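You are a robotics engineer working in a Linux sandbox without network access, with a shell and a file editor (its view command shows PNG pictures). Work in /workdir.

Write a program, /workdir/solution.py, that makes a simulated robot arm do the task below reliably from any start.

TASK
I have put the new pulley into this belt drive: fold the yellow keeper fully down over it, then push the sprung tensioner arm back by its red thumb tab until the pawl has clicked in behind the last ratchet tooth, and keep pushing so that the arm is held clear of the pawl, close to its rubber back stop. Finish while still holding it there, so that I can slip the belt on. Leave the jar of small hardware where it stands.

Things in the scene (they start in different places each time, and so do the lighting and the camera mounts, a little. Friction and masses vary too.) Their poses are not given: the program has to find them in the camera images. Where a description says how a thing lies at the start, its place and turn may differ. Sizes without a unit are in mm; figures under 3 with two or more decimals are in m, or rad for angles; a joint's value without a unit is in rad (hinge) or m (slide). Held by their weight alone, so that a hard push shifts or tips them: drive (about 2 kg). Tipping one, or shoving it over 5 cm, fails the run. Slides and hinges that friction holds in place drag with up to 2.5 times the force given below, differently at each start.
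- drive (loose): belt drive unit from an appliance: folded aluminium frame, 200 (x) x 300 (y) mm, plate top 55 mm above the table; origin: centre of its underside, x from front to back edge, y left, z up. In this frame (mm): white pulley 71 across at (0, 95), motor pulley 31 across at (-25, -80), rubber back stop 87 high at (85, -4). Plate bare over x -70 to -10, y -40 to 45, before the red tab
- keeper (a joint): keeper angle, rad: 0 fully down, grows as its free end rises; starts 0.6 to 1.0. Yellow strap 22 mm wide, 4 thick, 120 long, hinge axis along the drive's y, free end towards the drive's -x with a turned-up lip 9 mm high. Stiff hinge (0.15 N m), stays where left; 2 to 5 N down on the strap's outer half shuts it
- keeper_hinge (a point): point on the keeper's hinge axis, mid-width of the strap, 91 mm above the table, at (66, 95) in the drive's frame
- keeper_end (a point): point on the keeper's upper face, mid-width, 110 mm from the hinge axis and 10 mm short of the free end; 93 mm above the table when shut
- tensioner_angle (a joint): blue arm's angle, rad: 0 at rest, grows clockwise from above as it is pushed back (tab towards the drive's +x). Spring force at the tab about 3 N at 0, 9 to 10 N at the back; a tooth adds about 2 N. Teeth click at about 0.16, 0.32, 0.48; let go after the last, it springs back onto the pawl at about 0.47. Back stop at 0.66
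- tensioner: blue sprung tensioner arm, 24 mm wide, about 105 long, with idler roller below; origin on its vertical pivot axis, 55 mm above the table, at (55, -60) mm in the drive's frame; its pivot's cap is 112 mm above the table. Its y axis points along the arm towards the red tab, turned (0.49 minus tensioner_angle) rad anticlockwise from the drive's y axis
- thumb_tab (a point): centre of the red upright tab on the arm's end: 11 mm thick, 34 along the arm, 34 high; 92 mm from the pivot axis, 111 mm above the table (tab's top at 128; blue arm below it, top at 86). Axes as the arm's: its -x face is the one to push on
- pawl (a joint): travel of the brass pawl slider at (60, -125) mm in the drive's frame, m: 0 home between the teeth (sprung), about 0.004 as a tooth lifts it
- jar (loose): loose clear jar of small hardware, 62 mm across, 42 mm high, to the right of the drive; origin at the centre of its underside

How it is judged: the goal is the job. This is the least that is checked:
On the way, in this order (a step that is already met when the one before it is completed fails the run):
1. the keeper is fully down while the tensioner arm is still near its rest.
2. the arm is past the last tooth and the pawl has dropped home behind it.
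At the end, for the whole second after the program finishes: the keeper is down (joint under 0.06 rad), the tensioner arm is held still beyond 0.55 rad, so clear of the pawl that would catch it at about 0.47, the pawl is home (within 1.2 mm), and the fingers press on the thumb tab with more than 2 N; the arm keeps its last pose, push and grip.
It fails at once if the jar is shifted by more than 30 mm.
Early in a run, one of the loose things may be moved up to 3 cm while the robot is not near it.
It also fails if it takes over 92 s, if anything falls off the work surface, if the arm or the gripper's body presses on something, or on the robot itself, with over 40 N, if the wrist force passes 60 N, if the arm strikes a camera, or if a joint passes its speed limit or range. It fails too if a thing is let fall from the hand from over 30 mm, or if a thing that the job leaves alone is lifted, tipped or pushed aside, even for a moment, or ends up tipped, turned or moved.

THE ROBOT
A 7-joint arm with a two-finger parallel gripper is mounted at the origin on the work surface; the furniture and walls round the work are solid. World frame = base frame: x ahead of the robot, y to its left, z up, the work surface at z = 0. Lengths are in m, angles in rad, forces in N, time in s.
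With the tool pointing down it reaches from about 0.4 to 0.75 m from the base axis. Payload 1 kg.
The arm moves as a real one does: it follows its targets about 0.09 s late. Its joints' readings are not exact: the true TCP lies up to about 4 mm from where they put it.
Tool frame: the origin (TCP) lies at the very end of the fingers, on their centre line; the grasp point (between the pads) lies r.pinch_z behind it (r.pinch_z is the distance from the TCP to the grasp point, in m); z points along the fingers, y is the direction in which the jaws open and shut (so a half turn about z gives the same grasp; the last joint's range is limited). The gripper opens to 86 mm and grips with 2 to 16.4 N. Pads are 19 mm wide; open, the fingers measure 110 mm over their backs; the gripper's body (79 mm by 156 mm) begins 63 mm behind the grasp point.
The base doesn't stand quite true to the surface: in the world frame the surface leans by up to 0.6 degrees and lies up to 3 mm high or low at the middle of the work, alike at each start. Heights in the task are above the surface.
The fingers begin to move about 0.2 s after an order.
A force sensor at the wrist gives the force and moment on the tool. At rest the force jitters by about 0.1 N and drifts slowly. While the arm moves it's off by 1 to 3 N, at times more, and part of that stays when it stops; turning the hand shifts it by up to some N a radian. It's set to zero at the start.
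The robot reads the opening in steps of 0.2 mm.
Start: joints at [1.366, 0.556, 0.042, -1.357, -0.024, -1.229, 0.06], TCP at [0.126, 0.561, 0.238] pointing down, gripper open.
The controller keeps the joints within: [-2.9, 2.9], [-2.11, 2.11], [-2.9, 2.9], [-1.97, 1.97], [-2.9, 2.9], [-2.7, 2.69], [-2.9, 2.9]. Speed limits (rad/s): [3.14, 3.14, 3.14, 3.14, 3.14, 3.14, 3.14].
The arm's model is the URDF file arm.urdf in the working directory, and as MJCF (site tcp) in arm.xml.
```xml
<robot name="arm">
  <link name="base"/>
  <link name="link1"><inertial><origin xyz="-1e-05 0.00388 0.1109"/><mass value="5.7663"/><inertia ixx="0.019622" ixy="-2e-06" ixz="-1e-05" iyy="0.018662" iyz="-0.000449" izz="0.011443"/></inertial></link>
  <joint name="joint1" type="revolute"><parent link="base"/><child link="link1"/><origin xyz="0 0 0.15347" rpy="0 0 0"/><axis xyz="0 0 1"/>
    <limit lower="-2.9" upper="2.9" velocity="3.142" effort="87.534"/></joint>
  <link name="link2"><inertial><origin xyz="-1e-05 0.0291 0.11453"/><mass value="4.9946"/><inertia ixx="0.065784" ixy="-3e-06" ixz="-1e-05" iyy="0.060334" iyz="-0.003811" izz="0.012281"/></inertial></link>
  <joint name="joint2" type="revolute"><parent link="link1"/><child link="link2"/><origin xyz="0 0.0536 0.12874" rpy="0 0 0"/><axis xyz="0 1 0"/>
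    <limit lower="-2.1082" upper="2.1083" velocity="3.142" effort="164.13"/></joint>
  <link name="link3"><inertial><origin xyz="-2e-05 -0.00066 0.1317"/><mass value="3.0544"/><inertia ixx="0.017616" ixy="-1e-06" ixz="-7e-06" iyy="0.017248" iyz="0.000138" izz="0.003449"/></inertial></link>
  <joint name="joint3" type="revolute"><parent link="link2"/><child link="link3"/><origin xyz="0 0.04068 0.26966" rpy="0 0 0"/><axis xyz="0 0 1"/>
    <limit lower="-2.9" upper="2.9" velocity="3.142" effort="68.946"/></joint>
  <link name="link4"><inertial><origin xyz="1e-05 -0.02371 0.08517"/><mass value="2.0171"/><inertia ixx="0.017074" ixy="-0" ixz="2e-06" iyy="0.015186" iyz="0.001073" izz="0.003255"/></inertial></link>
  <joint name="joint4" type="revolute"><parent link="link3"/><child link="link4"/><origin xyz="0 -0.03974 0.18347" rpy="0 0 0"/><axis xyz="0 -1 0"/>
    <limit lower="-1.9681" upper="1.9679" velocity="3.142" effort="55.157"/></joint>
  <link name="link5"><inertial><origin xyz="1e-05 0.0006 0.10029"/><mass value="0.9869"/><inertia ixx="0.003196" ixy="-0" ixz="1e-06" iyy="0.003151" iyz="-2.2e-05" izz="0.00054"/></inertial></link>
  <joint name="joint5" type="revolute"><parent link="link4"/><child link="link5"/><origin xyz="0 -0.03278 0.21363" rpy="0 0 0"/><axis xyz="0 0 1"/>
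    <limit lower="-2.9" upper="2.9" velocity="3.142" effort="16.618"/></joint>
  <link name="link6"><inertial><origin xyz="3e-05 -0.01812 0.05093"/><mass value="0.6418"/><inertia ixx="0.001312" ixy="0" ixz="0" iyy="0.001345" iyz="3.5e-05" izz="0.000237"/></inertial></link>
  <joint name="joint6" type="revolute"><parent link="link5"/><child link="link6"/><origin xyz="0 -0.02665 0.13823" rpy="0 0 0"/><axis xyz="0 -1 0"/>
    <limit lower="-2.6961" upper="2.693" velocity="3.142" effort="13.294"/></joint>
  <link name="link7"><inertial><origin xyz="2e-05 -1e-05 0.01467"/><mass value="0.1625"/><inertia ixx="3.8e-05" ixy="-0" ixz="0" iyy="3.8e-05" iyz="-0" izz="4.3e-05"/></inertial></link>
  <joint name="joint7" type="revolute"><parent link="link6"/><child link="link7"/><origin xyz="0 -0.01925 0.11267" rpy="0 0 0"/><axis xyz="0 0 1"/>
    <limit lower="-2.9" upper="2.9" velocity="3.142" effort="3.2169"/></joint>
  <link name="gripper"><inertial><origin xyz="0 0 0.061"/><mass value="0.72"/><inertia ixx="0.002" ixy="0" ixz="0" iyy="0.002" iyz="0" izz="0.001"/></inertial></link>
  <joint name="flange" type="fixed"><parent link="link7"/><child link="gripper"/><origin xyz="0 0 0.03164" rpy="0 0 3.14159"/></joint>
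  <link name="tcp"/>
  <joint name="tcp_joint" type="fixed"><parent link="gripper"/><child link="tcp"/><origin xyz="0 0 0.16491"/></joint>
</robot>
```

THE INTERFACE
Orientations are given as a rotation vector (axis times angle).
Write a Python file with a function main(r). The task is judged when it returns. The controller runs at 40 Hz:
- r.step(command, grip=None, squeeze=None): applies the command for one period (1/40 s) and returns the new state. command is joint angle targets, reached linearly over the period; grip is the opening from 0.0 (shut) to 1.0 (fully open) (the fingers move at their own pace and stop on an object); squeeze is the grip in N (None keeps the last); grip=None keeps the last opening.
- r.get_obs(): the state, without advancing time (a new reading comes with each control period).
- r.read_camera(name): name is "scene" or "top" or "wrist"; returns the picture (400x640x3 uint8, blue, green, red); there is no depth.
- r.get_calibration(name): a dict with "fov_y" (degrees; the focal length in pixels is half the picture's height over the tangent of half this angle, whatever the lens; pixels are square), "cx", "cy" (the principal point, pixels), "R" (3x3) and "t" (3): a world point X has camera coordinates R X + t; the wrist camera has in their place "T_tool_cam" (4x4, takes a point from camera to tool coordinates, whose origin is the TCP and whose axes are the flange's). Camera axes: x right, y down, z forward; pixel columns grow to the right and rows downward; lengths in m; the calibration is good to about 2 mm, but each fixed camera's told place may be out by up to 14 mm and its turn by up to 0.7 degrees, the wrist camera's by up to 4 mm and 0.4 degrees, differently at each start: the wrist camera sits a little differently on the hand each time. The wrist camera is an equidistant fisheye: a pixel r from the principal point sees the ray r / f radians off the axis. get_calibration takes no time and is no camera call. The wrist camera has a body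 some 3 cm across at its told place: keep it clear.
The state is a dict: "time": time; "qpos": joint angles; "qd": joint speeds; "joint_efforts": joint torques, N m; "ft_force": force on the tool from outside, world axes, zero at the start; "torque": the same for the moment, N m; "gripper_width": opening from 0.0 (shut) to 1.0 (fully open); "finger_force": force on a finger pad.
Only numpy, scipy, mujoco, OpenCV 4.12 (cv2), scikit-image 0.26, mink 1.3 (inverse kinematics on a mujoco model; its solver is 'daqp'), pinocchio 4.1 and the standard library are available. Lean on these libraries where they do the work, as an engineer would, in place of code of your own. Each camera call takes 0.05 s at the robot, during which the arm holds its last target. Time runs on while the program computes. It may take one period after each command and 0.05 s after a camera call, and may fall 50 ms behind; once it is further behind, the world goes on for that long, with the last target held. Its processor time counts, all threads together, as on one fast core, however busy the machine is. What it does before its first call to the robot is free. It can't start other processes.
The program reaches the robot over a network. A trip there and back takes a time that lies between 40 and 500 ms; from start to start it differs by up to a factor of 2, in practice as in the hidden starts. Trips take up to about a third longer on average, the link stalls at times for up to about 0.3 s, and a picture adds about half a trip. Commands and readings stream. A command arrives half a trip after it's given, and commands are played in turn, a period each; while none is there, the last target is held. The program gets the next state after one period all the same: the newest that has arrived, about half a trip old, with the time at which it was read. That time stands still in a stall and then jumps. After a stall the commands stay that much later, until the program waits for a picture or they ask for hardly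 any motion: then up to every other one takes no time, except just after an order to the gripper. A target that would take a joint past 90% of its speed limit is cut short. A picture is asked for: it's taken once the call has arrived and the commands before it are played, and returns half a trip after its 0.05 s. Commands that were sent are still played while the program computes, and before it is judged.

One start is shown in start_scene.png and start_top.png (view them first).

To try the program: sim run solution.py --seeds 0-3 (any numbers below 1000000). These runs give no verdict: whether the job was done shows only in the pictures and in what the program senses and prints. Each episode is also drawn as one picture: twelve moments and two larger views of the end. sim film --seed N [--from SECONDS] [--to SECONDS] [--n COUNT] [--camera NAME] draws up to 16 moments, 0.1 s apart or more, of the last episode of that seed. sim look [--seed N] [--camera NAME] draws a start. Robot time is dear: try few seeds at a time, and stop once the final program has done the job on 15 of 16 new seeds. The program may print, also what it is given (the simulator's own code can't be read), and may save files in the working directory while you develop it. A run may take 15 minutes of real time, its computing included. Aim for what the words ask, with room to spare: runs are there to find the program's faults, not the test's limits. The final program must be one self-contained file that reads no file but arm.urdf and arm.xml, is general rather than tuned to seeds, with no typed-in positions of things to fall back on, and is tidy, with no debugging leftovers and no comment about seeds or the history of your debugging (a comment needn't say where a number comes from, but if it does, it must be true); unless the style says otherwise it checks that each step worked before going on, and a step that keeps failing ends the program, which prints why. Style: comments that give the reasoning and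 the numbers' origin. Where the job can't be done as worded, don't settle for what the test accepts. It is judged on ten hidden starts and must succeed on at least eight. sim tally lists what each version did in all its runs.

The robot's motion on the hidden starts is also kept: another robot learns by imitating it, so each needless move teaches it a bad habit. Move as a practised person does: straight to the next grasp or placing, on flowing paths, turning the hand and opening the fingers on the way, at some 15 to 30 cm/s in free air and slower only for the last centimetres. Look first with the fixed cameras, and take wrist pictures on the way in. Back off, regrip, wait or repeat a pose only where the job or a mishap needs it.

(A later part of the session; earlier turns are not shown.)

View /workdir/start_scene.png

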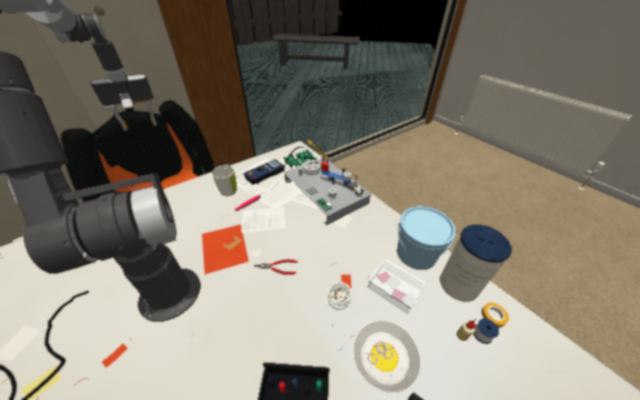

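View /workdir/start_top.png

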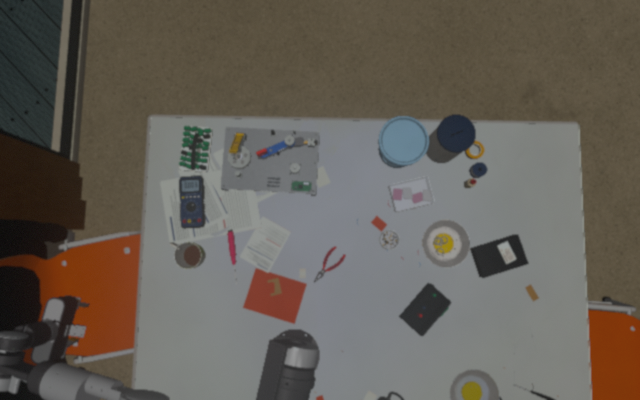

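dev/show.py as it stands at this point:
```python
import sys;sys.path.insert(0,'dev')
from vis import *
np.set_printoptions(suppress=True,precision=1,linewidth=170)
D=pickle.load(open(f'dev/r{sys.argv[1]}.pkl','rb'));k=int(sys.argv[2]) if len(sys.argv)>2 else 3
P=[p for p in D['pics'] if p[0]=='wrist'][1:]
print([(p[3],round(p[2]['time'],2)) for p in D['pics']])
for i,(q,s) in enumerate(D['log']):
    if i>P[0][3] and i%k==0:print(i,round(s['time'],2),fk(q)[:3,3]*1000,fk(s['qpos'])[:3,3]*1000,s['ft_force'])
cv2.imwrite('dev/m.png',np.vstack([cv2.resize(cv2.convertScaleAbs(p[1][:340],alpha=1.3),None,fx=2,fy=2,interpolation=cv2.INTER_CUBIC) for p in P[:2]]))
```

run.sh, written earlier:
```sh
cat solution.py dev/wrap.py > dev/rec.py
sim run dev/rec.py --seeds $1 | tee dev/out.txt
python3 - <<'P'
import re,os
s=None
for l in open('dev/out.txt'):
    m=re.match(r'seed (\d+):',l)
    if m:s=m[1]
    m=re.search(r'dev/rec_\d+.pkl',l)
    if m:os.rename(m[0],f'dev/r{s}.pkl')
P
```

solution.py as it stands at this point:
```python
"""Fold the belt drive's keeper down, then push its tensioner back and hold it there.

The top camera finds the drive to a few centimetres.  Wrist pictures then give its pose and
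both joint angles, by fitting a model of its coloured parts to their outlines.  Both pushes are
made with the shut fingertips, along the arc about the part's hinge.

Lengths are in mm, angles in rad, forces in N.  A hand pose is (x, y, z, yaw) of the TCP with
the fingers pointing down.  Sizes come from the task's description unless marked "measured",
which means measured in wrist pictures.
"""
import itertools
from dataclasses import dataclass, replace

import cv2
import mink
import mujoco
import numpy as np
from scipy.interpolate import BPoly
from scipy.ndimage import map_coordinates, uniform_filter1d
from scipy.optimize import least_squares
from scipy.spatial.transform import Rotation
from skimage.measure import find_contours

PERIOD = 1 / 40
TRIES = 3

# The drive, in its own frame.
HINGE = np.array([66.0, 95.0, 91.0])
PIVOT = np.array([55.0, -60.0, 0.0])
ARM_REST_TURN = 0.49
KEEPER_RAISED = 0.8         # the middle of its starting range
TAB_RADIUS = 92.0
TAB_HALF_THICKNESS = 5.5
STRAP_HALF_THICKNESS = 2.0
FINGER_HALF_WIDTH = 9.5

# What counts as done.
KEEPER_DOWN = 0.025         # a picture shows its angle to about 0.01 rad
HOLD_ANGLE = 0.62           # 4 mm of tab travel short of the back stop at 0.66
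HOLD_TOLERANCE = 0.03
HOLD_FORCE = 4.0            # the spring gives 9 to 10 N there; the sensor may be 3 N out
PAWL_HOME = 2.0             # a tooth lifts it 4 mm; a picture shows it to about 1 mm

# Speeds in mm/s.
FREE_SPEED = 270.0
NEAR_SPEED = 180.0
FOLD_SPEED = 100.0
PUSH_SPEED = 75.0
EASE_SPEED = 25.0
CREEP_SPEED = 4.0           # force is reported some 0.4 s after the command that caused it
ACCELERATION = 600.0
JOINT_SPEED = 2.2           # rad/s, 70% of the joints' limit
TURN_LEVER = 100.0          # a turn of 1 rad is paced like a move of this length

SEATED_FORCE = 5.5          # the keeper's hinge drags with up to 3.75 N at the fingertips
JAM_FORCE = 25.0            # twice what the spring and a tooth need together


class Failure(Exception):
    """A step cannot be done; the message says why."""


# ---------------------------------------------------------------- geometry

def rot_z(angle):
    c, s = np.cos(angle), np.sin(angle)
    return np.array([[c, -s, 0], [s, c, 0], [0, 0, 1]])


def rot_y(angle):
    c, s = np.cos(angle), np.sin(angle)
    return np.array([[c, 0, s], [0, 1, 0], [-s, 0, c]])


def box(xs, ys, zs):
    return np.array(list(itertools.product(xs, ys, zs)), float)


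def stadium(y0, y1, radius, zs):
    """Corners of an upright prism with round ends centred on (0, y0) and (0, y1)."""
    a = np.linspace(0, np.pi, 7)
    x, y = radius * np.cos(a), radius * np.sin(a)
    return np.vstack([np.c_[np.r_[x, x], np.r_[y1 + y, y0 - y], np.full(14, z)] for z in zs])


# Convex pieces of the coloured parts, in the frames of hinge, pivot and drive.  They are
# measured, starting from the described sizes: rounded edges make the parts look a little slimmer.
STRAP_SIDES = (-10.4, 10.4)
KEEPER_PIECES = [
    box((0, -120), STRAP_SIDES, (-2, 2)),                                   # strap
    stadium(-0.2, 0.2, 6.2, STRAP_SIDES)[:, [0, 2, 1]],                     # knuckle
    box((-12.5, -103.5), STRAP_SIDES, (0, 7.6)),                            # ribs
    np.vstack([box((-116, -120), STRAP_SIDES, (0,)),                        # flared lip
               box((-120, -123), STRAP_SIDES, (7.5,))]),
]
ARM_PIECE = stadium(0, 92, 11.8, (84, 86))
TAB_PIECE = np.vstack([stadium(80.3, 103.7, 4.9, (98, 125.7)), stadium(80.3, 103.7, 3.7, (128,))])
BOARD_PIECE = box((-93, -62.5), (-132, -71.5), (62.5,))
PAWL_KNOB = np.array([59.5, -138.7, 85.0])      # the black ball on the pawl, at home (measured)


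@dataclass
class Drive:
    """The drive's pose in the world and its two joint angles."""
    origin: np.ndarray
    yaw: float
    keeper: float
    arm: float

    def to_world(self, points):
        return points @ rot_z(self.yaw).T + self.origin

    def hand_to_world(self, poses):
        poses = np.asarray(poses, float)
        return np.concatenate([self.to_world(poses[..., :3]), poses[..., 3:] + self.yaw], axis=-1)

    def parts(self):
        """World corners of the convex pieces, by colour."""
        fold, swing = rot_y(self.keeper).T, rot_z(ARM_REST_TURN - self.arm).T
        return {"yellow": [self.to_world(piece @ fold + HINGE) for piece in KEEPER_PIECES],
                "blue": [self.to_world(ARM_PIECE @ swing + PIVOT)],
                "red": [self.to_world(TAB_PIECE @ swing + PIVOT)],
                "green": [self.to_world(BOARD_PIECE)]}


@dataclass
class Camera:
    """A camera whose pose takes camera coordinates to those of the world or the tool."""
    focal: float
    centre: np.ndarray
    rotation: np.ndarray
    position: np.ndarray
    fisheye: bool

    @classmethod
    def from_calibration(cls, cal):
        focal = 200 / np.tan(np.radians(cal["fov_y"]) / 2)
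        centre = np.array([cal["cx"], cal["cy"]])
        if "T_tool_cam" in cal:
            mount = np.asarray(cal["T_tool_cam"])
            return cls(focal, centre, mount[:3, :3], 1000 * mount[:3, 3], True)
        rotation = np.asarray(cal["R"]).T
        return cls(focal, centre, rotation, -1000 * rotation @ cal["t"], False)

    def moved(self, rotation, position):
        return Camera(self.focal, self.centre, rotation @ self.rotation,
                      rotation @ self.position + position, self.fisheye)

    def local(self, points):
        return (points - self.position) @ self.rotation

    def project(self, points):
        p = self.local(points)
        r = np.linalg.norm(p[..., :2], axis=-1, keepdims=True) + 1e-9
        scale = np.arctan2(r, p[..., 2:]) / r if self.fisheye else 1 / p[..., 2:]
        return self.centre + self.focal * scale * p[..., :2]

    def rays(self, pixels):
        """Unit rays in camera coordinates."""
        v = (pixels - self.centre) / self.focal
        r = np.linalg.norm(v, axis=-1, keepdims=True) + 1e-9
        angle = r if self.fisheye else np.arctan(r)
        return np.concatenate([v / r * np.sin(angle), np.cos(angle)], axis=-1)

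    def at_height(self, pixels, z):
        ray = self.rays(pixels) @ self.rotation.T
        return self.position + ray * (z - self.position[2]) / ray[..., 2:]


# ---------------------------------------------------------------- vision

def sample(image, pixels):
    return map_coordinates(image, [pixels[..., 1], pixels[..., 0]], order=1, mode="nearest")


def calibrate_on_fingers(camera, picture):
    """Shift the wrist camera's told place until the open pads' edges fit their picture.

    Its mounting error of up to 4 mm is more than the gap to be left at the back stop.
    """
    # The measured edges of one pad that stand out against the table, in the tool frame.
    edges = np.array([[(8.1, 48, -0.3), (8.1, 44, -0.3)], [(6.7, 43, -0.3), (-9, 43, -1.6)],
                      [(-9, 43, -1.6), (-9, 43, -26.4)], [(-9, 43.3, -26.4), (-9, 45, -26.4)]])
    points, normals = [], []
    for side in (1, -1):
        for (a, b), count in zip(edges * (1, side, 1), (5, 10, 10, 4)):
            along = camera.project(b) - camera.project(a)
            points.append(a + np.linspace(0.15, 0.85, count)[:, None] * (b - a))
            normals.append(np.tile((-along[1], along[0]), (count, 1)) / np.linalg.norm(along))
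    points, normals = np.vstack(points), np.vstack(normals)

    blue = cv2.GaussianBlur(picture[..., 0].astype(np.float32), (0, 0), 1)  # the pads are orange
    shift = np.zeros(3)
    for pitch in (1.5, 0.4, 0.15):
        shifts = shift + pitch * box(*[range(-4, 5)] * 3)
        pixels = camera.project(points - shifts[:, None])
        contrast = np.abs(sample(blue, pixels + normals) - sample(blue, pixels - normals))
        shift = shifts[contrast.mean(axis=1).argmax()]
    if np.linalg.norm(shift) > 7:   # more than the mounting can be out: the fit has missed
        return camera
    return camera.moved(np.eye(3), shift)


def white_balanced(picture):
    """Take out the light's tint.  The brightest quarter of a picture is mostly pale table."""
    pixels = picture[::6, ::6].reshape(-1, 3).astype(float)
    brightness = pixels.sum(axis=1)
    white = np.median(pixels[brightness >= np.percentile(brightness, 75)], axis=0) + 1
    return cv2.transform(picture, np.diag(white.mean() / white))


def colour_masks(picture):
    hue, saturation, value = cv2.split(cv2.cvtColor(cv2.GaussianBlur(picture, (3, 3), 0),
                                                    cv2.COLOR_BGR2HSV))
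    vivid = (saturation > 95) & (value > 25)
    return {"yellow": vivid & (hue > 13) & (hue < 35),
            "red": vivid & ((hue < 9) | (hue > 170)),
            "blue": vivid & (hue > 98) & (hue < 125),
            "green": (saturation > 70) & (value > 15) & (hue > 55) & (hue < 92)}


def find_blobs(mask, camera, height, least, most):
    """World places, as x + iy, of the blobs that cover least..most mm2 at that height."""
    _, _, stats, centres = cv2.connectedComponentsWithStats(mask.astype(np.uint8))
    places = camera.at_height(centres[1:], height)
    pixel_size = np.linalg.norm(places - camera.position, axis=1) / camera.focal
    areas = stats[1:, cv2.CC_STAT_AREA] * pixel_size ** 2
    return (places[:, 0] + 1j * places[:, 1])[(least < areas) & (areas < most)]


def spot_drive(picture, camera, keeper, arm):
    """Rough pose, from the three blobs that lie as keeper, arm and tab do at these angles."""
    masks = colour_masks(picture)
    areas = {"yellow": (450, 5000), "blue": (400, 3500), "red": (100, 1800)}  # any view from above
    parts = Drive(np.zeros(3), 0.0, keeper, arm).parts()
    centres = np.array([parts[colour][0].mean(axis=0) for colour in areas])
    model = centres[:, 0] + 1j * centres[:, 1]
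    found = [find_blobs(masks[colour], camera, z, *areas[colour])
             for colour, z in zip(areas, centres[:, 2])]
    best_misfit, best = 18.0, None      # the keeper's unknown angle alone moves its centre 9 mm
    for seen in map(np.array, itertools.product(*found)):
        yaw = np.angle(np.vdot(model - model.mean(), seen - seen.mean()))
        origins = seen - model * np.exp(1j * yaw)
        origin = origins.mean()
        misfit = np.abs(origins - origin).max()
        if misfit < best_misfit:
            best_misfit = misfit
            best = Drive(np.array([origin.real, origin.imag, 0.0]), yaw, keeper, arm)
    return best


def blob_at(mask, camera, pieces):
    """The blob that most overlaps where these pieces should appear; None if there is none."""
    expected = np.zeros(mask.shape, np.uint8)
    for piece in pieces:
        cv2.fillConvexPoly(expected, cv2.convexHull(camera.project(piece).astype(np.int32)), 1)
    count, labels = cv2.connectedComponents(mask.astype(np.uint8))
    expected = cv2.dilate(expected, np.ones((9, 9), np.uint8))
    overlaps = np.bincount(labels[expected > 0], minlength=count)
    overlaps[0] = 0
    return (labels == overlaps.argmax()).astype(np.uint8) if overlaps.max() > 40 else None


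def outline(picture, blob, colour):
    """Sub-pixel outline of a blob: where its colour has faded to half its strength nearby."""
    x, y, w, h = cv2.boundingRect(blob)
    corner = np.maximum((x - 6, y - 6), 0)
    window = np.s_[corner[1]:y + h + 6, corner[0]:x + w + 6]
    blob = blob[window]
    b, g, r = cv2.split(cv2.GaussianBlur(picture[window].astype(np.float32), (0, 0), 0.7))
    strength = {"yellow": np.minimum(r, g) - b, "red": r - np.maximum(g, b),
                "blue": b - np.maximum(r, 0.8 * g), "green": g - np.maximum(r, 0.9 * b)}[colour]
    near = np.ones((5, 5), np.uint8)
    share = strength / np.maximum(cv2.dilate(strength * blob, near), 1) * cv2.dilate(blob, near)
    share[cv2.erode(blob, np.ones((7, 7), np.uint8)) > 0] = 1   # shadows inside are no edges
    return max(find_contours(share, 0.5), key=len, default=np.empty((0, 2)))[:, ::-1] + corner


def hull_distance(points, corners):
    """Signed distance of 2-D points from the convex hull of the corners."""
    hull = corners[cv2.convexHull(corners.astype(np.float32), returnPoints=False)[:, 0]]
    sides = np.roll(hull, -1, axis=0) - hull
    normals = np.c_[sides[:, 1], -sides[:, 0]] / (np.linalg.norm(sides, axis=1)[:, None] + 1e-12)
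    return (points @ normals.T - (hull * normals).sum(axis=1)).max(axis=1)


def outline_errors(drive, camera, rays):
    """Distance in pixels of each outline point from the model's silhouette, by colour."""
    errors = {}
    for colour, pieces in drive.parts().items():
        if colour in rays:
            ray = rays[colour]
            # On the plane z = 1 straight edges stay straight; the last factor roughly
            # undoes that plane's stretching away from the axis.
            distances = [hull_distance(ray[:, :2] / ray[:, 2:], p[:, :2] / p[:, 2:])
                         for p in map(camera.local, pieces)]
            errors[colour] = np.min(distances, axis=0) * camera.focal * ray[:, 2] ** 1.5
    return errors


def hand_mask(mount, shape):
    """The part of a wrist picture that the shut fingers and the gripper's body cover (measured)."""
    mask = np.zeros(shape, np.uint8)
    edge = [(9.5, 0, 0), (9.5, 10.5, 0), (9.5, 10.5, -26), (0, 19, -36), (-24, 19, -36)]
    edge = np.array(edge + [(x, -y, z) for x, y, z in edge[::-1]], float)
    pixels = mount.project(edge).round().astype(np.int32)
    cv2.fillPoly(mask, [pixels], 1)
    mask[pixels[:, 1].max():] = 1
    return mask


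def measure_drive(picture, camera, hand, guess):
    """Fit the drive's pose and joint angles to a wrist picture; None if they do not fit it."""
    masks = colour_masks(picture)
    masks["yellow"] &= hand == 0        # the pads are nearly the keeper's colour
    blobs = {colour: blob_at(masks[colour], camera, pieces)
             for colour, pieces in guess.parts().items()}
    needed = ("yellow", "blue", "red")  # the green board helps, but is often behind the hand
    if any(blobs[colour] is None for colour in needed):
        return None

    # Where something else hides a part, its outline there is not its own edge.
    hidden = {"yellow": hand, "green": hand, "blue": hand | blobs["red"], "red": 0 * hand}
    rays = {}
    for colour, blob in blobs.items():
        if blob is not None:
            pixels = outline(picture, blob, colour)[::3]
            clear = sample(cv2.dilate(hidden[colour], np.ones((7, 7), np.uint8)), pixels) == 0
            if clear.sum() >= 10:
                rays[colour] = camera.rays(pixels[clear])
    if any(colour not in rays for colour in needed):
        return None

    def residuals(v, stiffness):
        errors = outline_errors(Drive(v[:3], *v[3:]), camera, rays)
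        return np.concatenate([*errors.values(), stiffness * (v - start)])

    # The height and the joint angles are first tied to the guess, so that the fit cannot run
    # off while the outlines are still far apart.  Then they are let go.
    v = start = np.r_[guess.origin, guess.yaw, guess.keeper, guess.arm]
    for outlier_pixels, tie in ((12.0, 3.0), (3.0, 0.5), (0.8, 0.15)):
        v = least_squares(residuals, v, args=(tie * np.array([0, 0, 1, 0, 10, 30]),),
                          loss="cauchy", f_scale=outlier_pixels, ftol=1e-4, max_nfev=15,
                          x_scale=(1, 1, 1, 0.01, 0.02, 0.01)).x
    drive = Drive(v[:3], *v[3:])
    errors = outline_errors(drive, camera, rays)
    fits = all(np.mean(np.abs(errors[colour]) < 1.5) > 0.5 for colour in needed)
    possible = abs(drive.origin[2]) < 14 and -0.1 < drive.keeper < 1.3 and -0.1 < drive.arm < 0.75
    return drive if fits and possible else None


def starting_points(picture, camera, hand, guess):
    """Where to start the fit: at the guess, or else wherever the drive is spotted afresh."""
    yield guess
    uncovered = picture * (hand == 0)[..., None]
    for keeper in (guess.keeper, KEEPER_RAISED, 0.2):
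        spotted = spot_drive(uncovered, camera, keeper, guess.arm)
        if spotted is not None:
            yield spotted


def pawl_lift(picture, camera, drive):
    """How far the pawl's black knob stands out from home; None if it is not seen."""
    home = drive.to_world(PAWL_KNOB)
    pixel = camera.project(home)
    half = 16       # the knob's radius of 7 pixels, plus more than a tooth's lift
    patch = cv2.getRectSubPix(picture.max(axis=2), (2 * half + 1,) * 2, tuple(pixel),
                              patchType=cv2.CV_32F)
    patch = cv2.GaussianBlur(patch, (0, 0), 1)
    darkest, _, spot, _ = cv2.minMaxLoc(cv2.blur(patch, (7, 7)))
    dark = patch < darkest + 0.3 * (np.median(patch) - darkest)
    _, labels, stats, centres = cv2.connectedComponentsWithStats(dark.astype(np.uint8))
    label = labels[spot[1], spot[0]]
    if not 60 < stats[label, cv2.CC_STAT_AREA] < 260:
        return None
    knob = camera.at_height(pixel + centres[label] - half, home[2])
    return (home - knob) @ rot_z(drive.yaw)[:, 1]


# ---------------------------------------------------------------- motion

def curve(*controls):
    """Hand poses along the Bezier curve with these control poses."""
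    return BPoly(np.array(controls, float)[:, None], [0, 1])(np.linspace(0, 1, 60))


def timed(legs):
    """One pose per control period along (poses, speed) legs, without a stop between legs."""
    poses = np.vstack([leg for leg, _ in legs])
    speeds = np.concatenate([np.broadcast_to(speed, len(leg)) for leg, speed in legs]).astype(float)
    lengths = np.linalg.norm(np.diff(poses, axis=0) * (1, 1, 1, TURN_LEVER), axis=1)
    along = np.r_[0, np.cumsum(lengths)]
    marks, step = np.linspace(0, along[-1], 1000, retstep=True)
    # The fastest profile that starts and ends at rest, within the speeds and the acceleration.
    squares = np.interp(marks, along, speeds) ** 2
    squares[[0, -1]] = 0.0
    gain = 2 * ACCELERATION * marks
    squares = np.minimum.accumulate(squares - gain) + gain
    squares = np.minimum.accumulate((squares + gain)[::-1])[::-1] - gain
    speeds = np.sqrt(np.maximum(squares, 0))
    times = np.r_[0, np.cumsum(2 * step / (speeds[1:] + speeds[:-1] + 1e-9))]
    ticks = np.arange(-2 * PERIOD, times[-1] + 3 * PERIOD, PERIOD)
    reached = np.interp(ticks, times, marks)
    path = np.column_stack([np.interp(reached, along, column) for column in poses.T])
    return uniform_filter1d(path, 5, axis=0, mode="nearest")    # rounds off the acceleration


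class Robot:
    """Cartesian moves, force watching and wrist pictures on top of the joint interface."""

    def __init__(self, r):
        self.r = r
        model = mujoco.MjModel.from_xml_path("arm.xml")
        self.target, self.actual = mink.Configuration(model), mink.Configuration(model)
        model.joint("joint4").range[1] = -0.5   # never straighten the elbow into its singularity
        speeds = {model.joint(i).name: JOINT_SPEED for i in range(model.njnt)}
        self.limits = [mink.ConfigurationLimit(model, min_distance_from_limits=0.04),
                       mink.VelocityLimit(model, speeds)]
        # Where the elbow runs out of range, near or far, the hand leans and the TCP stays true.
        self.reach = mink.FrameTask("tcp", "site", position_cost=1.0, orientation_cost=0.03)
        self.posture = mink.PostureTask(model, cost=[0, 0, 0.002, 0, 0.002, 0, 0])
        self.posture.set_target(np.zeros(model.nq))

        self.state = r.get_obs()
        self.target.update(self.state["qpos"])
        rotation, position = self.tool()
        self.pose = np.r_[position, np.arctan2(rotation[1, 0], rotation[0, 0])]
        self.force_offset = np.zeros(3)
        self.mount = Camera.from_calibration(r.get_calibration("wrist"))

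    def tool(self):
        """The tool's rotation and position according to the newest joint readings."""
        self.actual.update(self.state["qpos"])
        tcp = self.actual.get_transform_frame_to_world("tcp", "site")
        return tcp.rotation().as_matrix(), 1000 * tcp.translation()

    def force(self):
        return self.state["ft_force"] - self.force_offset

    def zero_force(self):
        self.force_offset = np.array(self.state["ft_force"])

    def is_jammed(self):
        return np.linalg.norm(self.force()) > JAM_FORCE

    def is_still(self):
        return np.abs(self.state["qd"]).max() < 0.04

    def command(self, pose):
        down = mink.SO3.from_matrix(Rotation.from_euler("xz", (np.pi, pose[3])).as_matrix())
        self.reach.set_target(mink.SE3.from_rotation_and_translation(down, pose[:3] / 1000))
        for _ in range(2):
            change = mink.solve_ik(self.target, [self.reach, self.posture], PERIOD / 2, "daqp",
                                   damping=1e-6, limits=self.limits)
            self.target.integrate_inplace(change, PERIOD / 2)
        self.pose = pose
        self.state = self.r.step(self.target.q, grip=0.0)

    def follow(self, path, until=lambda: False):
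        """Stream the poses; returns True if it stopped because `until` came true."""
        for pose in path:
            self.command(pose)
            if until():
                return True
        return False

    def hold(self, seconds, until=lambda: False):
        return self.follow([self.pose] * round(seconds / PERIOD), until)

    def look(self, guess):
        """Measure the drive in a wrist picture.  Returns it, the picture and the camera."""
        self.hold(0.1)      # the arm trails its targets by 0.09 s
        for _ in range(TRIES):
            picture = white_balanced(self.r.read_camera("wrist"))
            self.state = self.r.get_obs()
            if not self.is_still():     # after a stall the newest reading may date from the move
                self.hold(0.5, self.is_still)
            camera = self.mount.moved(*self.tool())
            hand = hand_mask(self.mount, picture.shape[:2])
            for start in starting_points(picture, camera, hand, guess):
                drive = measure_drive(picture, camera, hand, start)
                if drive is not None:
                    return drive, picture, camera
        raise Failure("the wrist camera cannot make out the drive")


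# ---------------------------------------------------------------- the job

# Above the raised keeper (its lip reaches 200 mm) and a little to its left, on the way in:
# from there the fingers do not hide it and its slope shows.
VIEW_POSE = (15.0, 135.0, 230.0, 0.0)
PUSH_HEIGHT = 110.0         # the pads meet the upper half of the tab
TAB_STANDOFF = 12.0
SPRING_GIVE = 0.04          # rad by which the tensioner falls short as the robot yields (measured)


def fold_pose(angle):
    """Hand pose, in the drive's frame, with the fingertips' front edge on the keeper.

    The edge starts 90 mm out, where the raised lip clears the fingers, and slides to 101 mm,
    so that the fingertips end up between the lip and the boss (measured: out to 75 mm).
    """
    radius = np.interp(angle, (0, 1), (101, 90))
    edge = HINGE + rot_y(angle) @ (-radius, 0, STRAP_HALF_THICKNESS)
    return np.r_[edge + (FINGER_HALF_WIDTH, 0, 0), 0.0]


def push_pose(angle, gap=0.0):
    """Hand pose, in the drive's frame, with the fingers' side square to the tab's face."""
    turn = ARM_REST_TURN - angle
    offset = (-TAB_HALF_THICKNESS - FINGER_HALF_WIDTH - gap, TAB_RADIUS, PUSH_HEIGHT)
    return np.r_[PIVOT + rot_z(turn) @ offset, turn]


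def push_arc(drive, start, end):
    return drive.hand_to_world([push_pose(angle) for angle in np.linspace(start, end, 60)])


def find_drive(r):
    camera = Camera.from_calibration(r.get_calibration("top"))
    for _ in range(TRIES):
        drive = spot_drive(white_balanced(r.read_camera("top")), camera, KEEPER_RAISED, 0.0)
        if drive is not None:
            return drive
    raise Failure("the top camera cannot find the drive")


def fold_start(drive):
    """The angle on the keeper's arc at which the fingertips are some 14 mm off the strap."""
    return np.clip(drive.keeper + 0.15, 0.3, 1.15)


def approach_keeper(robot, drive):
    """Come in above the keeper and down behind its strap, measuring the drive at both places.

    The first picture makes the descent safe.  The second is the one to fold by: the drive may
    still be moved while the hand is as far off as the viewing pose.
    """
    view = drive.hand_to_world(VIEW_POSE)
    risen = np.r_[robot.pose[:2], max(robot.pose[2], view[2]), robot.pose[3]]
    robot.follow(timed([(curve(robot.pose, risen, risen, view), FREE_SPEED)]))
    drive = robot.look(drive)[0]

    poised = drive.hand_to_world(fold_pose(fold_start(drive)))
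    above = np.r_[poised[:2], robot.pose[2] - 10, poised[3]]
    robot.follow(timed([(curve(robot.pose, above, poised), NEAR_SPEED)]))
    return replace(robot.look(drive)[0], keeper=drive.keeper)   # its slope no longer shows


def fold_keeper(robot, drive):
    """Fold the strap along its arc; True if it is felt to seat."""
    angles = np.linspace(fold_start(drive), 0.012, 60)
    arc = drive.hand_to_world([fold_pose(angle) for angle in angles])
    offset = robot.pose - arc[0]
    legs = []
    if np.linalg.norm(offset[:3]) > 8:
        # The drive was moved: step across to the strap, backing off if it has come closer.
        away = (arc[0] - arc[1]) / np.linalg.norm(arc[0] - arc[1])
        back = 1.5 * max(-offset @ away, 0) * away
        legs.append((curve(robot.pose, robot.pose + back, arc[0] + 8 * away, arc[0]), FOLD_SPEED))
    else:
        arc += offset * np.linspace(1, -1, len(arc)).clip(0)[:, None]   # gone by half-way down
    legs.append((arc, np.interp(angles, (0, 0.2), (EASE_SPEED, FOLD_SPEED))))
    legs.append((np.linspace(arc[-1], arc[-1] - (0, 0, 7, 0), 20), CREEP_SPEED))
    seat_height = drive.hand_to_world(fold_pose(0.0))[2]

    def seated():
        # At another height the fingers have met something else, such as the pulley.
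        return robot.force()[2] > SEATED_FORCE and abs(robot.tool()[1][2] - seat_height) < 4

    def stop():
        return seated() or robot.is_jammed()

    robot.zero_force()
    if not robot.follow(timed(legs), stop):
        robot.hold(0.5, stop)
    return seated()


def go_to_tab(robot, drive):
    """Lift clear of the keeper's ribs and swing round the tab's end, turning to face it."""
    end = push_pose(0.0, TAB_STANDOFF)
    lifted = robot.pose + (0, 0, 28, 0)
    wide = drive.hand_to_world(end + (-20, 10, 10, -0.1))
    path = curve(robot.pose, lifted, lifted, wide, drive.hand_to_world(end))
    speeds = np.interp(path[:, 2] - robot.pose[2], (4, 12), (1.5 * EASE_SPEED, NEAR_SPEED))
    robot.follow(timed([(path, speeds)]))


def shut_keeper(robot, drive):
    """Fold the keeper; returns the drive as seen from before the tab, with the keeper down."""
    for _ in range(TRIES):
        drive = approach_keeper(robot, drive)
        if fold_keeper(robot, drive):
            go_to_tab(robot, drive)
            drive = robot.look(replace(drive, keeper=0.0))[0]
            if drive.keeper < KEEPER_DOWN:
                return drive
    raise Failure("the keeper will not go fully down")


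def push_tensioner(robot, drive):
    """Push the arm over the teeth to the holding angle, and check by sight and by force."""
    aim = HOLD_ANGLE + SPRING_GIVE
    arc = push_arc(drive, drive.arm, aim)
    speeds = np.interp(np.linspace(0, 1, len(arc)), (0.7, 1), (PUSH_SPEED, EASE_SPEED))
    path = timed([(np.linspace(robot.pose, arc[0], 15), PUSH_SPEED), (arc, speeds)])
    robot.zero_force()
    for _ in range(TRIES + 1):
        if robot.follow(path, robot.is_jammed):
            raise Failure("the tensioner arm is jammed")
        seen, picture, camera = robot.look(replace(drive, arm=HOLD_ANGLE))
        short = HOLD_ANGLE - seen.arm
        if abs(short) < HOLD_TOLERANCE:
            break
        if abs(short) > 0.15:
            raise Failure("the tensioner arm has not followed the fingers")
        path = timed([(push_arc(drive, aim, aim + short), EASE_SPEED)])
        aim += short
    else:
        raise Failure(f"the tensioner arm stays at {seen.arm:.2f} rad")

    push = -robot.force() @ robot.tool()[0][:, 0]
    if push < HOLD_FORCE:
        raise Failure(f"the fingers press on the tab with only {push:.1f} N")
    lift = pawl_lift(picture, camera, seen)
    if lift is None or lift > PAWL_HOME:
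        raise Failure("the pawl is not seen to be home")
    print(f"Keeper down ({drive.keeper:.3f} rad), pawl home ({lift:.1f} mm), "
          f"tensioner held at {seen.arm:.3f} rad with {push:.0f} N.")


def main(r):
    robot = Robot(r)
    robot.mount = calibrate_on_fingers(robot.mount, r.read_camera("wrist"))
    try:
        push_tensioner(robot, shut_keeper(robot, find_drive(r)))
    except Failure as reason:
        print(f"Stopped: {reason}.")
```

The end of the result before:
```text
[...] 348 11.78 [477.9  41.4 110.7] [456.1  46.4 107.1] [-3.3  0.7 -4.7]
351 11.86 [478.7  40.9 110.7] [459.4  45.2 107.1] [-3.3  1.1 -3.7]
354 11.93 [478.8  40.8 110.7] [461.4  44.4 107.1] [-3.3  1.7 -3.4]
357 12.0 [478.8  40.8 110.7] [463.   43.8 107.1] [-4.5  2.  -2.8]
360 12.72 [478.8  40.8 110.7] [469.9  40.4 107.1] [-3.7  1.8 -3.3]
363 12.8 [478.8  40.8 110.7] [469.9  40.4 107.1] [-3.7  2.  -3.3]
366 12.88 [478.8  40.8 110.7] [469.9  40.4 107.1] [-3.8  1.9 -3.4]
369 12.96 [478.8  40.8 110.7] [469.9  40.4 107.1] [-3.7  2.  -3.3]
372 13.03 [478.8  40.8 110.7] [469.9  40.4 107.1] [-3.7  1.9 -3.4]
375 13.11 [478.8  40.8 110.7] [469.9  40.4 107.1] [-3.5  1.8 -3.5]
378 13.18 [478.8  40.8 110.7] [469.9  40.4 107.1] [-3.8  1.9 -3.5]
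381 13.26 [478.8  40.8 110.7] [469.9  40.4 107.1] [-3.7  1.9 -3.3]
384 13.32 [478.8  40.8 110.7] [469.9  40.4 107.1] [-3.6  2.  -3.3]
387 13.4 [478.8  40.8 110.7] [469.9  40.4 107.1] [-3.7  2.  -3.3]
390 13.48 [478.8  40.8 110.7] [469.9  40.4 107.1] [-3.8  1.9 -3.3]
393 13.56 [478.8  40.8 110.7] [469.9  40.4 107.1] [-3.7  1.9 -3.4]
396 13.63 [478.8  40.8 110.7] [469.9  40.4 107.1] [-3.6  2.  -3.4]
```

```bash
cd /workdir; python3 - <<'E'
s=open('solution.py').read()
def between(a,b,new):
    global s
    i=s.index(a);j=s.index(b,i) if b else len(s);s=s[:i]+new+s[j:]
def rep(a,b):
    global s
    assert a in s,a
    s=s.replace(a,b)
rep("PUSH_HEIGHT = 110.0         # the pads meet the upper half of the tab\n","""PUSH_HEIGHT = 116.0         # the fingertips start 12 mm below the tab's top
PUSH_DESCENT = 26.0         # mm per rad: they end 13 mm above the blue arm
""")
rep("TAB_STANDOFF = 12.0\n","TAB_STANDOFF = 12.0\nMOST_SLIDE = 40.0           # the drive must not be shoved by 50 mm\n")
between("def push_pose","    return np.r_[PIVOT",'''def push_pose(angle, gap=0.0):
    """Hand pose, in the drive's frame, with the fingers' side square to the tab's face.

    The spring's 10 N can slide the 2 kg drive over a smooth table.  So the fingers rub down the
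    tab as they push: their friction then loads the drive onto the table in step with the push.
    """
    turn = ARM_REST_TURN - angle
    offset = (-TAB_HALF_THICKNESS - FINGER_HALF_WIDTH - gap, TAB_RADIUS,
              PUSH_HEIGHT - PUSH_DESCENT * angle)
''')
rep("""    aim = HOLD_ANGLE + SPRING_GIVE
    arc = push_arc(drive, drive.arm, aim)""","    arc = push_arc(drive, drive.arm, HOLD_ANGLE + SPRING_GIVE)")
between("        if abs(short) > 0.15:","    else:\n        raise Failure(f\"the tensioner arm stays",'''        slid = np.linalg.norm((seen.origin - drive.origin)[:2])
        if slid + short * TAB_RADIUS > MOST_SLIDE:
            raise Failure(f"the tensioner arm is only at {seen.arm:.2f} rad, "
                          f"and the drive has slid {slid:.0f} mm")
        rest = push_arc(seen, seen.arm, HOLD_ANGLE)
        path = timed([(robot.pose + rest - rest[0], EASE_SPEED)])
''')
rep("lifted = robot.pose + (0, 0, 28, 0)","lifted = robot.pose + (0, 0, 30, 0)")
rep("(-20, 10, 10, -0.1)","(-20, 10, 5, -0.1)")
open('solution.py','w').write(s)
E
bash dev/run.sh 209; python3 dev/show.py 209 3 | tail -42 | head -34; bash dev/run.sh 23;  bash dev/run.sh 213
```

```text
seed 209: ran (15.78 s, 0.29 s of it while the program computed)
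  peaks (forces smoothed over 0.04 s; joint_speed as a share of its limit): {'wrist_N': 15.04, 'joint_speed': 0.56}
  printed:
    fit [428.976, 34.981, 0.079, -0.548, 0.664, 0.002]
    fit [412.768, 44.516, -0.268, -0.544, 0.887, 0.004]
    fit [413.622, 41.65, 0.266, -0.548, 0.002, 0.0]
    fit [413.887, 43.935, 1.082, -0.544, -0.003, 0.629]
    pawl 0.02564693187821142
    Keeper down (0.002 rad), pawl home (0.0 mm), tensioner held at 0.629 rad with 8 N.
    after [-5.6  3.1  8.3] fit [413.899, 43.834, 1.142, -0.543, -0.005, 0.628]
    dev/rec_2252769.pkl
seed 209 drawn, picture: /workdir/pics/film_41_209.png
1 run
276 9.31 [406.8  58.  115.7] [413.9 103.3 119.9] [ 1.2 -1.1  0.5]
279 9.38 [406.8  58.  115.7] [409.6  93.  119.8] [ 1.8 -0.1  0.8]
282 10.12 [406.8  58.  115.7] [405.9  59.6 115.4] [ 1.7 -1.2  0.1]
285 10.19 [407.3  57.9 115.8] [405.8  59.1 115.4] [ 1.8 -1.2 -0.3]
288 10.27 [410.   57.2 115.9] [405.9  58.8 115.4] [ 1.4 -1.   0.2]
291 10.34 [414.9  55.8 116.1] [406.   58.4 115.4] [ 1.5 -1.1  0.1]
294 10.4 [419.9  54.8 115.9] [406.   58.2 115.4] [ 1.7 -1.3 -0. ]
297 10.49 [423.9  54.8 115.1] [406.   58.1 115.4] [ 1.6 -1.1  0.1]
300 10.55 [427.7  55.  114. ] [406.   58.  115.4] [ 1.7 -1.   0. ]
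303 10.64 [431.4  54.9 113. ] [406.4  55.9 115.5] [ 1.5 -1.5  0. ]
306 10.71 [435.2  54.8 111.9] [407.8  53.6 114.5] [ 0.7 -1.6  0. ]
309 10.79 [438.9  54.5 110.9] [411.8  53.  112.7] [ 1.  -0.8 -0.1]
312 10.85 [442.7  54.  109.8] [416.3  51.5 112.9] [ 2.  -1.3 -0.1]
315 10.93 [446.4  53.4 108.8] [418.9  50.6 112. ] [-1.5 -1.1  2.6]
318 11.02 [450.1  52.6 107.7] [422.5  51.  110.9] [-1.9 -0.6  3.4]
321 11.09 [453.7  51.7 106.7] [423.8  51.2 109.6] [-4.6 -0.4  5.3]
324 11.16 [457.3  50.6 105.6] [427.4  51.3 108.8] [-3.7  0.   6.6]
327 11.23 [460.9  49.4 104.6] [430.1  51.3 107.6] [-6.   0.4  7.6]
330 11.3 [464.3  48.2 103.6] [433.5  51.2 106.6] [-5.4  0.3  5.5]
333 11.39 [467.2  46.9 102.7] [437.9  50.8 106.4] [-4.6  0.7  2.3]
336 11.47 [469.8  45.7 101.9] [440.9  50.6 106.2] [-6.1  0.5  6.1]
339 11.54 [472.   44.6 101.2] [444.9  49.9 106.1] [-6.5  1.6  9.9]
342 11.61 [473.8  43.6 100.6] [448.4  49.2 105.2] [-4.   0.6  5.9]
345 11.69 [475.5  42.7 100.1] [452.7  48.  104.2] [-6.4  2.2  8.4]
348 11.77 [476.9  41.9  99.6] [455.2  47.5 103. ] [-6.8  3.1  9.1]
351 11.84 [478.   41.2  99.3] [458.2  46.5 102.2] [-7.6  4.3 10.4]
354 11.91 [478.5  40.9  99.1] [460.1  45.9 101.3] [-7.6  2.9  8.2]
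357 11.97 [478.5  40.9  99.1] [463.6  44.4 100.6] [-5.   2.2  7.7]
360 12.65 [478.5  40.9  99.1] [471.8  40.7  98.3] [-5.8  3.   8.4]
363 12.72 [478.5  40.9  99.1] [471.8  40.7  98.3] [-5.7  2.8  8.4]
366 12.8 [478.5  40.9  99.1] [471.8  40.7  98.3] [-5.7  3.   8.4]
369 12.88 [478.5  40.9  99.1] [471.8  40.7  98.3] [-5.8  3.   8.3]
372 12.96 [478.5  40.9  99.1] [471.7  40.7  98.3] [-5.7  3.   8.4]
375 13.03 [478.5  40.9  99.1] [471.8  40.7  98.3] [-5.7  3.   8.3]
seed 23: ran (15.12 s, 0.38 s of it while the program computed)
  peaks (forces smoothed over 0.04 s; joint_speed as a share of its limit): {'wrist_N': 17.42, 'joint_speed': 0.48}
  printed:
    fit [437.603, 52.787, 1.541, -0.145, 0.873, 0.003]
    fit [437.613, 52.621, 1.674, -0.14, 0.969, 0.008]
    fit [438.743, 51.494, 0.047, -0.137, 0.002, 0.008]
    fit [439.03, 52.797, 1.546, -0.141, -0.016, 0.591]
    pawl 0.23017716390718052
    Keeper down (0.002 rad), pawl home (0.2 mm), tensioner held at 0.591 rad with 10 N.
    after [-11.3  -3.5   9. ] fit [439.26, 52.631, 1.659, -0.139, -0.016, 0.589]
    dev/rec_2253055.pkl
seed 23 drawn, picture: /workdir/pics/film_42_23.png
1 run
seed 213: ran (15.22 s, 0.16 s of it while the program computed)
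  peaks (forces smoothed over 0.04 s; joint_speed as a share of its limit): {'wrist_N': 15.04, 'joint_speed': 0.36}
  printed:
    fit None
    fit [601.597, 53.805, -1.747, -0.124, 0.746, 0.002]
    fit [602.329, 56.563, -0.591, -0.121, 0.932, 0.0]
    fit [605.587, 55.164, 1.552, -0.12, 0.005, -0.002]
    fit [603.466, 56.222, 1.267, -0.121, -0.011, 0.632]
    pawl -0.4870485736572405
    Keeper down (0.005 rad), pawl home (-0.5 mm), tensioner held at 0.632 rad with 7 N.
    after [-5.3  0.4  7.3] fit [603.442, 56.205, 1.147, -0.119, -0.007, 0.632]
    dev/rec_2253339.pkl
seed 213 drawn, picture: /workdir/pics/film_43_213.png
1 run
```

```bash
cd /workdir; python3 - <<'E'
s=open('solution.py').read()
def rep(a,b):
    global s
    assert a in s,a
    s=s.replace(a,b)
rep("HOLD_ANGLE = 0.62           # 4 mm","HOLD_ANGLE = 0.625          # 3 mm")
rep("HOLD_TOLERANCE = 0.03","HOLD_TOLERANCE = 0.025")
rep("SPRING_GIVE = 0.04 ","SPRING_GIVE = 0.035")
rep("        slid = np.linalg.norm((seen.origin - drive.origin)[:2])\n","")
rep("        short = HOLD_ANGLE - seen.arm\n","        short = HOLD_ANGLE - seen.arm\n        slid = np.linalg.norm((seen.origin - drive.origin)[:2])\n")
rep('with {push:.0f} N.")\n\n\ndef main','with {push:.0f} N, "\n          f"drive within {slid:.0f} mm of its place.")\n\n\ndef main')
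open('solution.py','w').write(s)
E
sed -n '/^def push_tensioner/,$p' solution.py; sim run solution.py --seeds 300-307 | grep -v drawn
```

```text
def push_tensioner(robot, drive):
    """Push the arm over the teeth to the holding angle, and check by sight and by force."""
    arc = push_arc(drive, drive.arm, HOLD_ANGLE + SPRING_GIVE)
    speeds = np.interp(np.linspace(0, 1, len(arc)), (0.7, 1), (PUSH_SPEED, EASE_SPEED))
    path = timed([(np.linspace(robot.pose, arc[0], 15), PUSH_SPEED), (arc, speeds)])
    robot.zero_force()
    for _ in range(TRIES + 1):
        if robot.follow(path, robot.is_jammed):
            raise Failure("the tensioner arm is jammed")
        seen, picture, camera = robot.look(replace(drive, arm=HOLD_ANGLE))
        short = HOLD_ANGLE - seen.arm
        slid = np.linalg.norm((seen.origin - drive.origin)[:2])
        if abs(short) < HOLD_TOLERANCE:
            break
        if slid + short * TAB_RADIUS > MOST_SLIDE:
            raise Failure(f"the tensioner arm is only at {seen.arm:.2f} rad, "
                          f"and the drive has slid {slid:.0f} mm")
        rest = push_arc(seen, seen.arm, HOLD_ANGLE)
        path = timed([(robot.pose + rest - rest[0], EASE_SPEED)])
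    else:
        raise Failure(f"the tensioner arm stays at {seen.arm:.2f} rad")

    push = -robot.force() @ robot.tool()[0][:, 0]
    if push < HOLD_FORCE:
        raise Failure(f"the fingers press on the tab with only {push:.1f} N")
    lift = pawl_lift(picture, camera, seen)
    if lift is None or lift > PAWL_HOME:
        raise Failure("the pawl is not seen to be home")
    print(f"Keeper down ({drive.keeper:.3f} rad), pawl home ({lift:.1f} mm), "
          f"tensioner held at {seen.arm:.3f} rad with {push:.0f} N, "
          f"drive within {slid:.0f} mm of its place.")


def main(r):
    robot = Robot(r)
    robot.mount = calibrate_on_fingers(robot.mount, r.read_camera("wrist"))
    try:
        push_tensioner(robot, shut_keeper(robot, find_drive(r)))
    except Failure as reason:
        print(f"Stopped: {reason}.")
seed 300: ran (15.07 s, 0.23 s of it while the program computed)
  peaks (forces smoothed over 0.04 s; joint_speed as a share of its limit): {'wrist_N': 14.21, 'joint_speed': 0.36}
  printed:
    Keeper down (-0.002 rad), pawl home (0.9 mm), tensioner held at 0.628 rad with 9 N, drive within 2 mm of its place.
seed 301: ran (15.39 s, 0.29 s of it while the program computed)
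  peaks (forces smoothed over 0.04 s; joint_speed as a share of its limit): {'wrist_N': 15.49, 'joint_speed': 0.37}
  printed:
    Keeper down (0.005 rad), pawl home (-1.3 mm), tensioner held at 0.639 rad with 8 N, drive within 3 mm of its place.
seed 302: ran (14.68 s, 0.06 s of it while the program computed)
  peaks (forces smoothed over 0.04 s; joint_speed as a share of its limit): {'wrist_N': 15.62, 'joint_speed': 0.37}
  printed:
    Keeper down (0.001 rad), pawl home (0.1 mm), tensioner held at 0.621 rad with 9 N, drive within 2 mm of its place.
seed 303: ran (13.41 s, 0.06 s of it while the program computed)
  peaks (forces smoothed over 0.04 s; joint_speed as a share of its limit): {'wrist_N': 14.32, 'joint_speed': 0.36}
  printed:
    Keeper down (0.002 rad), pawl home (-0.1 mm), tensioner held at 0.615 rad with 11 N, drive within 1 mm of its place.
seed 304: ran (15.43 s, 0.31 s of it while the program computed)
  peaks (forces smoothed over 0.04 s; joint_speed as a share of its limit): {'wrist_N': 15.9, 'joint_speed': 0.36}
  printed:
    Keeper down (0.002 rad), pawl home (0.0 mm), tensioner held at 0.648 rad with 9 N, drive within 4 mm of its place.
seed 305: ran (14.11 s, 0.33 s of it while the program computed)
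  peaks (forces smoothed over 0.04 s; joint_speed as a share of its limit): {'wrist_N': 14.89, 'joint_speed': 0.36}
  printed:
    Keeper down (0.004 rad), pawl home (-0.1 mm), tensioner held at 0.629 rad with 9 N, drive within 2 mm of its place.
seed 306: ran (14.67 s, 0.27 s of it while the program computed)
  peaks (forces smoothed over 0.04 s; joint_speed as a share of its limit): {'wrist_N': 15.23, 'joint_speed': 0.36}
  printed:
    Keeper down (-0.002 rad), pawl home (0.1 mm), tensioner held at 0.617 rad with 9 N, drive within 2 mm of its place.
seed 307: ran (14.17 s, 0.28 s of it while the program computed)
  peaks (forces smoothed over 0.04 s; joint_speed as a share of its limit): {'wrist_N': 16.0, 'joint_speed': 0.37}
  printed:
    Keeper down (0.005 rad), pawl home (0.7 mm), tensioner held at 0.613 rad with 8 N, drive within 2 mm of its place.
8 run
```

```bash
cd /workdir; sim run solution.py --seeds 308-315; sim tally | tail -8
```

```text
seed 308: ran (14.97 s, 0.54 s of it while the program computed)
  peaks (forces smoothed over 0.04 s; joint_speed as a share of its limit): {'wrist_N': 15.76, 'joint_speed': 0.38}
  printed:
    Keeper down (0.004 rad), pawl home (-0.7 mm), tensioner held at 0.629 rad with 9 N, drive within 3 mm of its place.
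seed 309: ran (13.45 s, 0.44 s of it while the program computed)
  peaks (forces smoothed over 0.04 s; joint_speed as a share of its limit): {'wrist_N': 14.69, 'joint_speed': 0.37}
  printed:
    Keeper down (0.006 rad), pawl home (-1.4 mm), tensioner held at 0.607 rad with 8 N, drive within 2 mm of its place.
seed 310: ran (15.14 s, 0.22 s of it while the program computed)
  peaks (forces smoothed over 0.04 s; joint_speed as a share of its limit): {'wrist_N': 15.01, 'joint_speed': 0.37}
  printed:
    Keeper down (0.002 rad), pawl home (0.2 mm), tensioner held at 0.642 rad with 10 N, drive within 4 mm of its place.
seed 311: ran (14.1 s, 0.21 s of it while the program computed)
  peaks (forces smoothed over 0.04 s; joint_speed as a share of its limit): {'wrist_N': 15.9, 'joint_speed': 0.36}
  printed:
    Keeper down (0.009 rad), pawl home (-0.9 mm), tensioner held at 0.632 rad with 9 N, drive within 2 mm of its place.
seed 312: ran (15.99 s, 0.27 s of it while the program computed)
  peaks (forces smoothed over 0.04 s; joint_speed as a share of its limit): {'wrist_N': 14.47, 'joint_speed': 0.35}
  printed:
    Keeper down (-0.002 rad), pawl home (0.4 mm), tensioner held at 0.623 rad with 7 N, drive within 1 mm of its place.
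seed 313: ran (14.21 s, 0.23 s of it while the program computed)
  peaks (forces smoothed over 0.04 s; joint_speed as a share of its limit): {'wrist_N': 15.33, 'joint_speed': 0.37}
  printed:
    Keeper down (0.002 rad), pawl home (-0.9 mm), tensioner held at 0.618 rad with 9 N, drive within 2 mm of its place.
seed 314: ran (14.39 s, 0.26 s of it while the program computed)
  peaks (forces smoothed over 0.04 s; joint_speed as a share of its limit): {'wrist_N': 18.69, 'joint_speed': 0.35}
  printed:
    Keeper down (0.006 rad), pawl home (-0.8 mm), tensioner held at 0.623 rad with 8 N, drive within 2 mm of its place.
seed 315: ran (15.12 s, 0.42 s of it while the program computed)
  peaks (forces smoothed over 0.04 s; joint_speed as a share of its limit): {'wrist_N': 15.78, 'joint_speed': 0.37}
  printed:
    Keeper down (0.003 rad), pawl home (-0.7 mm), tensioner held at 0.632 rad with 10 N, drive within 2 mm of its place.
seed 308 drawn, picture: /workdir/pics/film_59_308.png
seed 309 drawn, picture: /workdir/pics/film_59_309.png
seed 310 drawn, picture: /workdir/pics/film_59_310.png
seed 311 drawn, picture: /workdir/pics/film_59_311.png
seed 312 drawn, picture: /workdir/pics/film_59_312.png
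seed 313 drawn, picture: /workdir/pics/film_59_313.png
seed 314 drawn, picture: /workdir/pics/film_59_314.png
seed 315 drawn, picture: /workdir/pics/film_59_315.png
8 run
version 5, dev/rec.py: 6 runs, on seeds 20-25; peak wrist force 18 N, highest fall 0 mm, largest shift of a thing to be left alone 0 mm
version 6, dev/rec.py: 6 runs, on seeds 22,25-29; peak wrist force 16 N, highest fall 0 mm, largest shift of a thing to be left alone 0 mm
version 7, dev/inject.py: 1 runs, on seeds 30; peak wrist force 26 N, highest fall 0 mm, largest shift of a thing to be left alone 0 mm
version 8, dev/rec.py: 4 runs, on seeds 31-34; peak wrist force 15 N, highest fall 0 mm, largest shift of a thing to be left alone 0 mm
version 9, solution.py: 16 runs, on seeds 200-215; peak wrist force 16 N, highest fall 0 mm, largest shift of a thing to be left alone 0 mm
version 10, dev/rec.py: 1 runs, on seeds 209; peak wrist force 14 N, highest fall 0 mm, largest shift of a thing to be left alone 0 mm
version 11, dev/rec.py: 3 runs, on seeds 23,209,213; peak wrist force 17 N, highest fall 0 mm, largest shift of a thing to be left alone 0 mm
version 12, solution.py as it stands: 16 runs, on seeds 300-315; peak wrist force 19 N, highest fall 0 mm, largest shift of a thing to be left alone 0 mm
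```

View /workdir/pics/film_59_314.png

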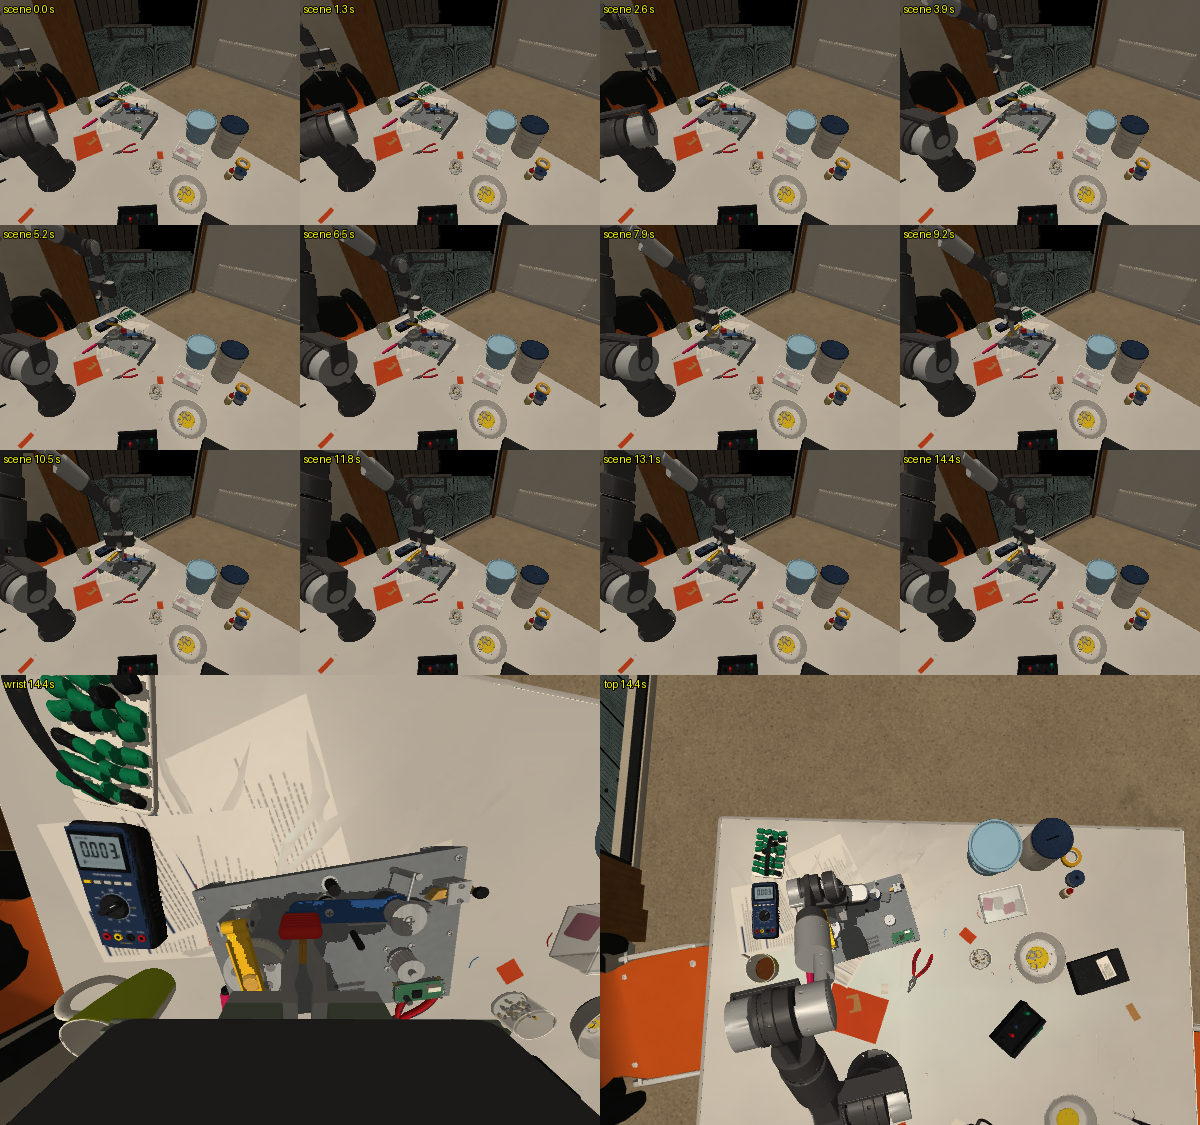

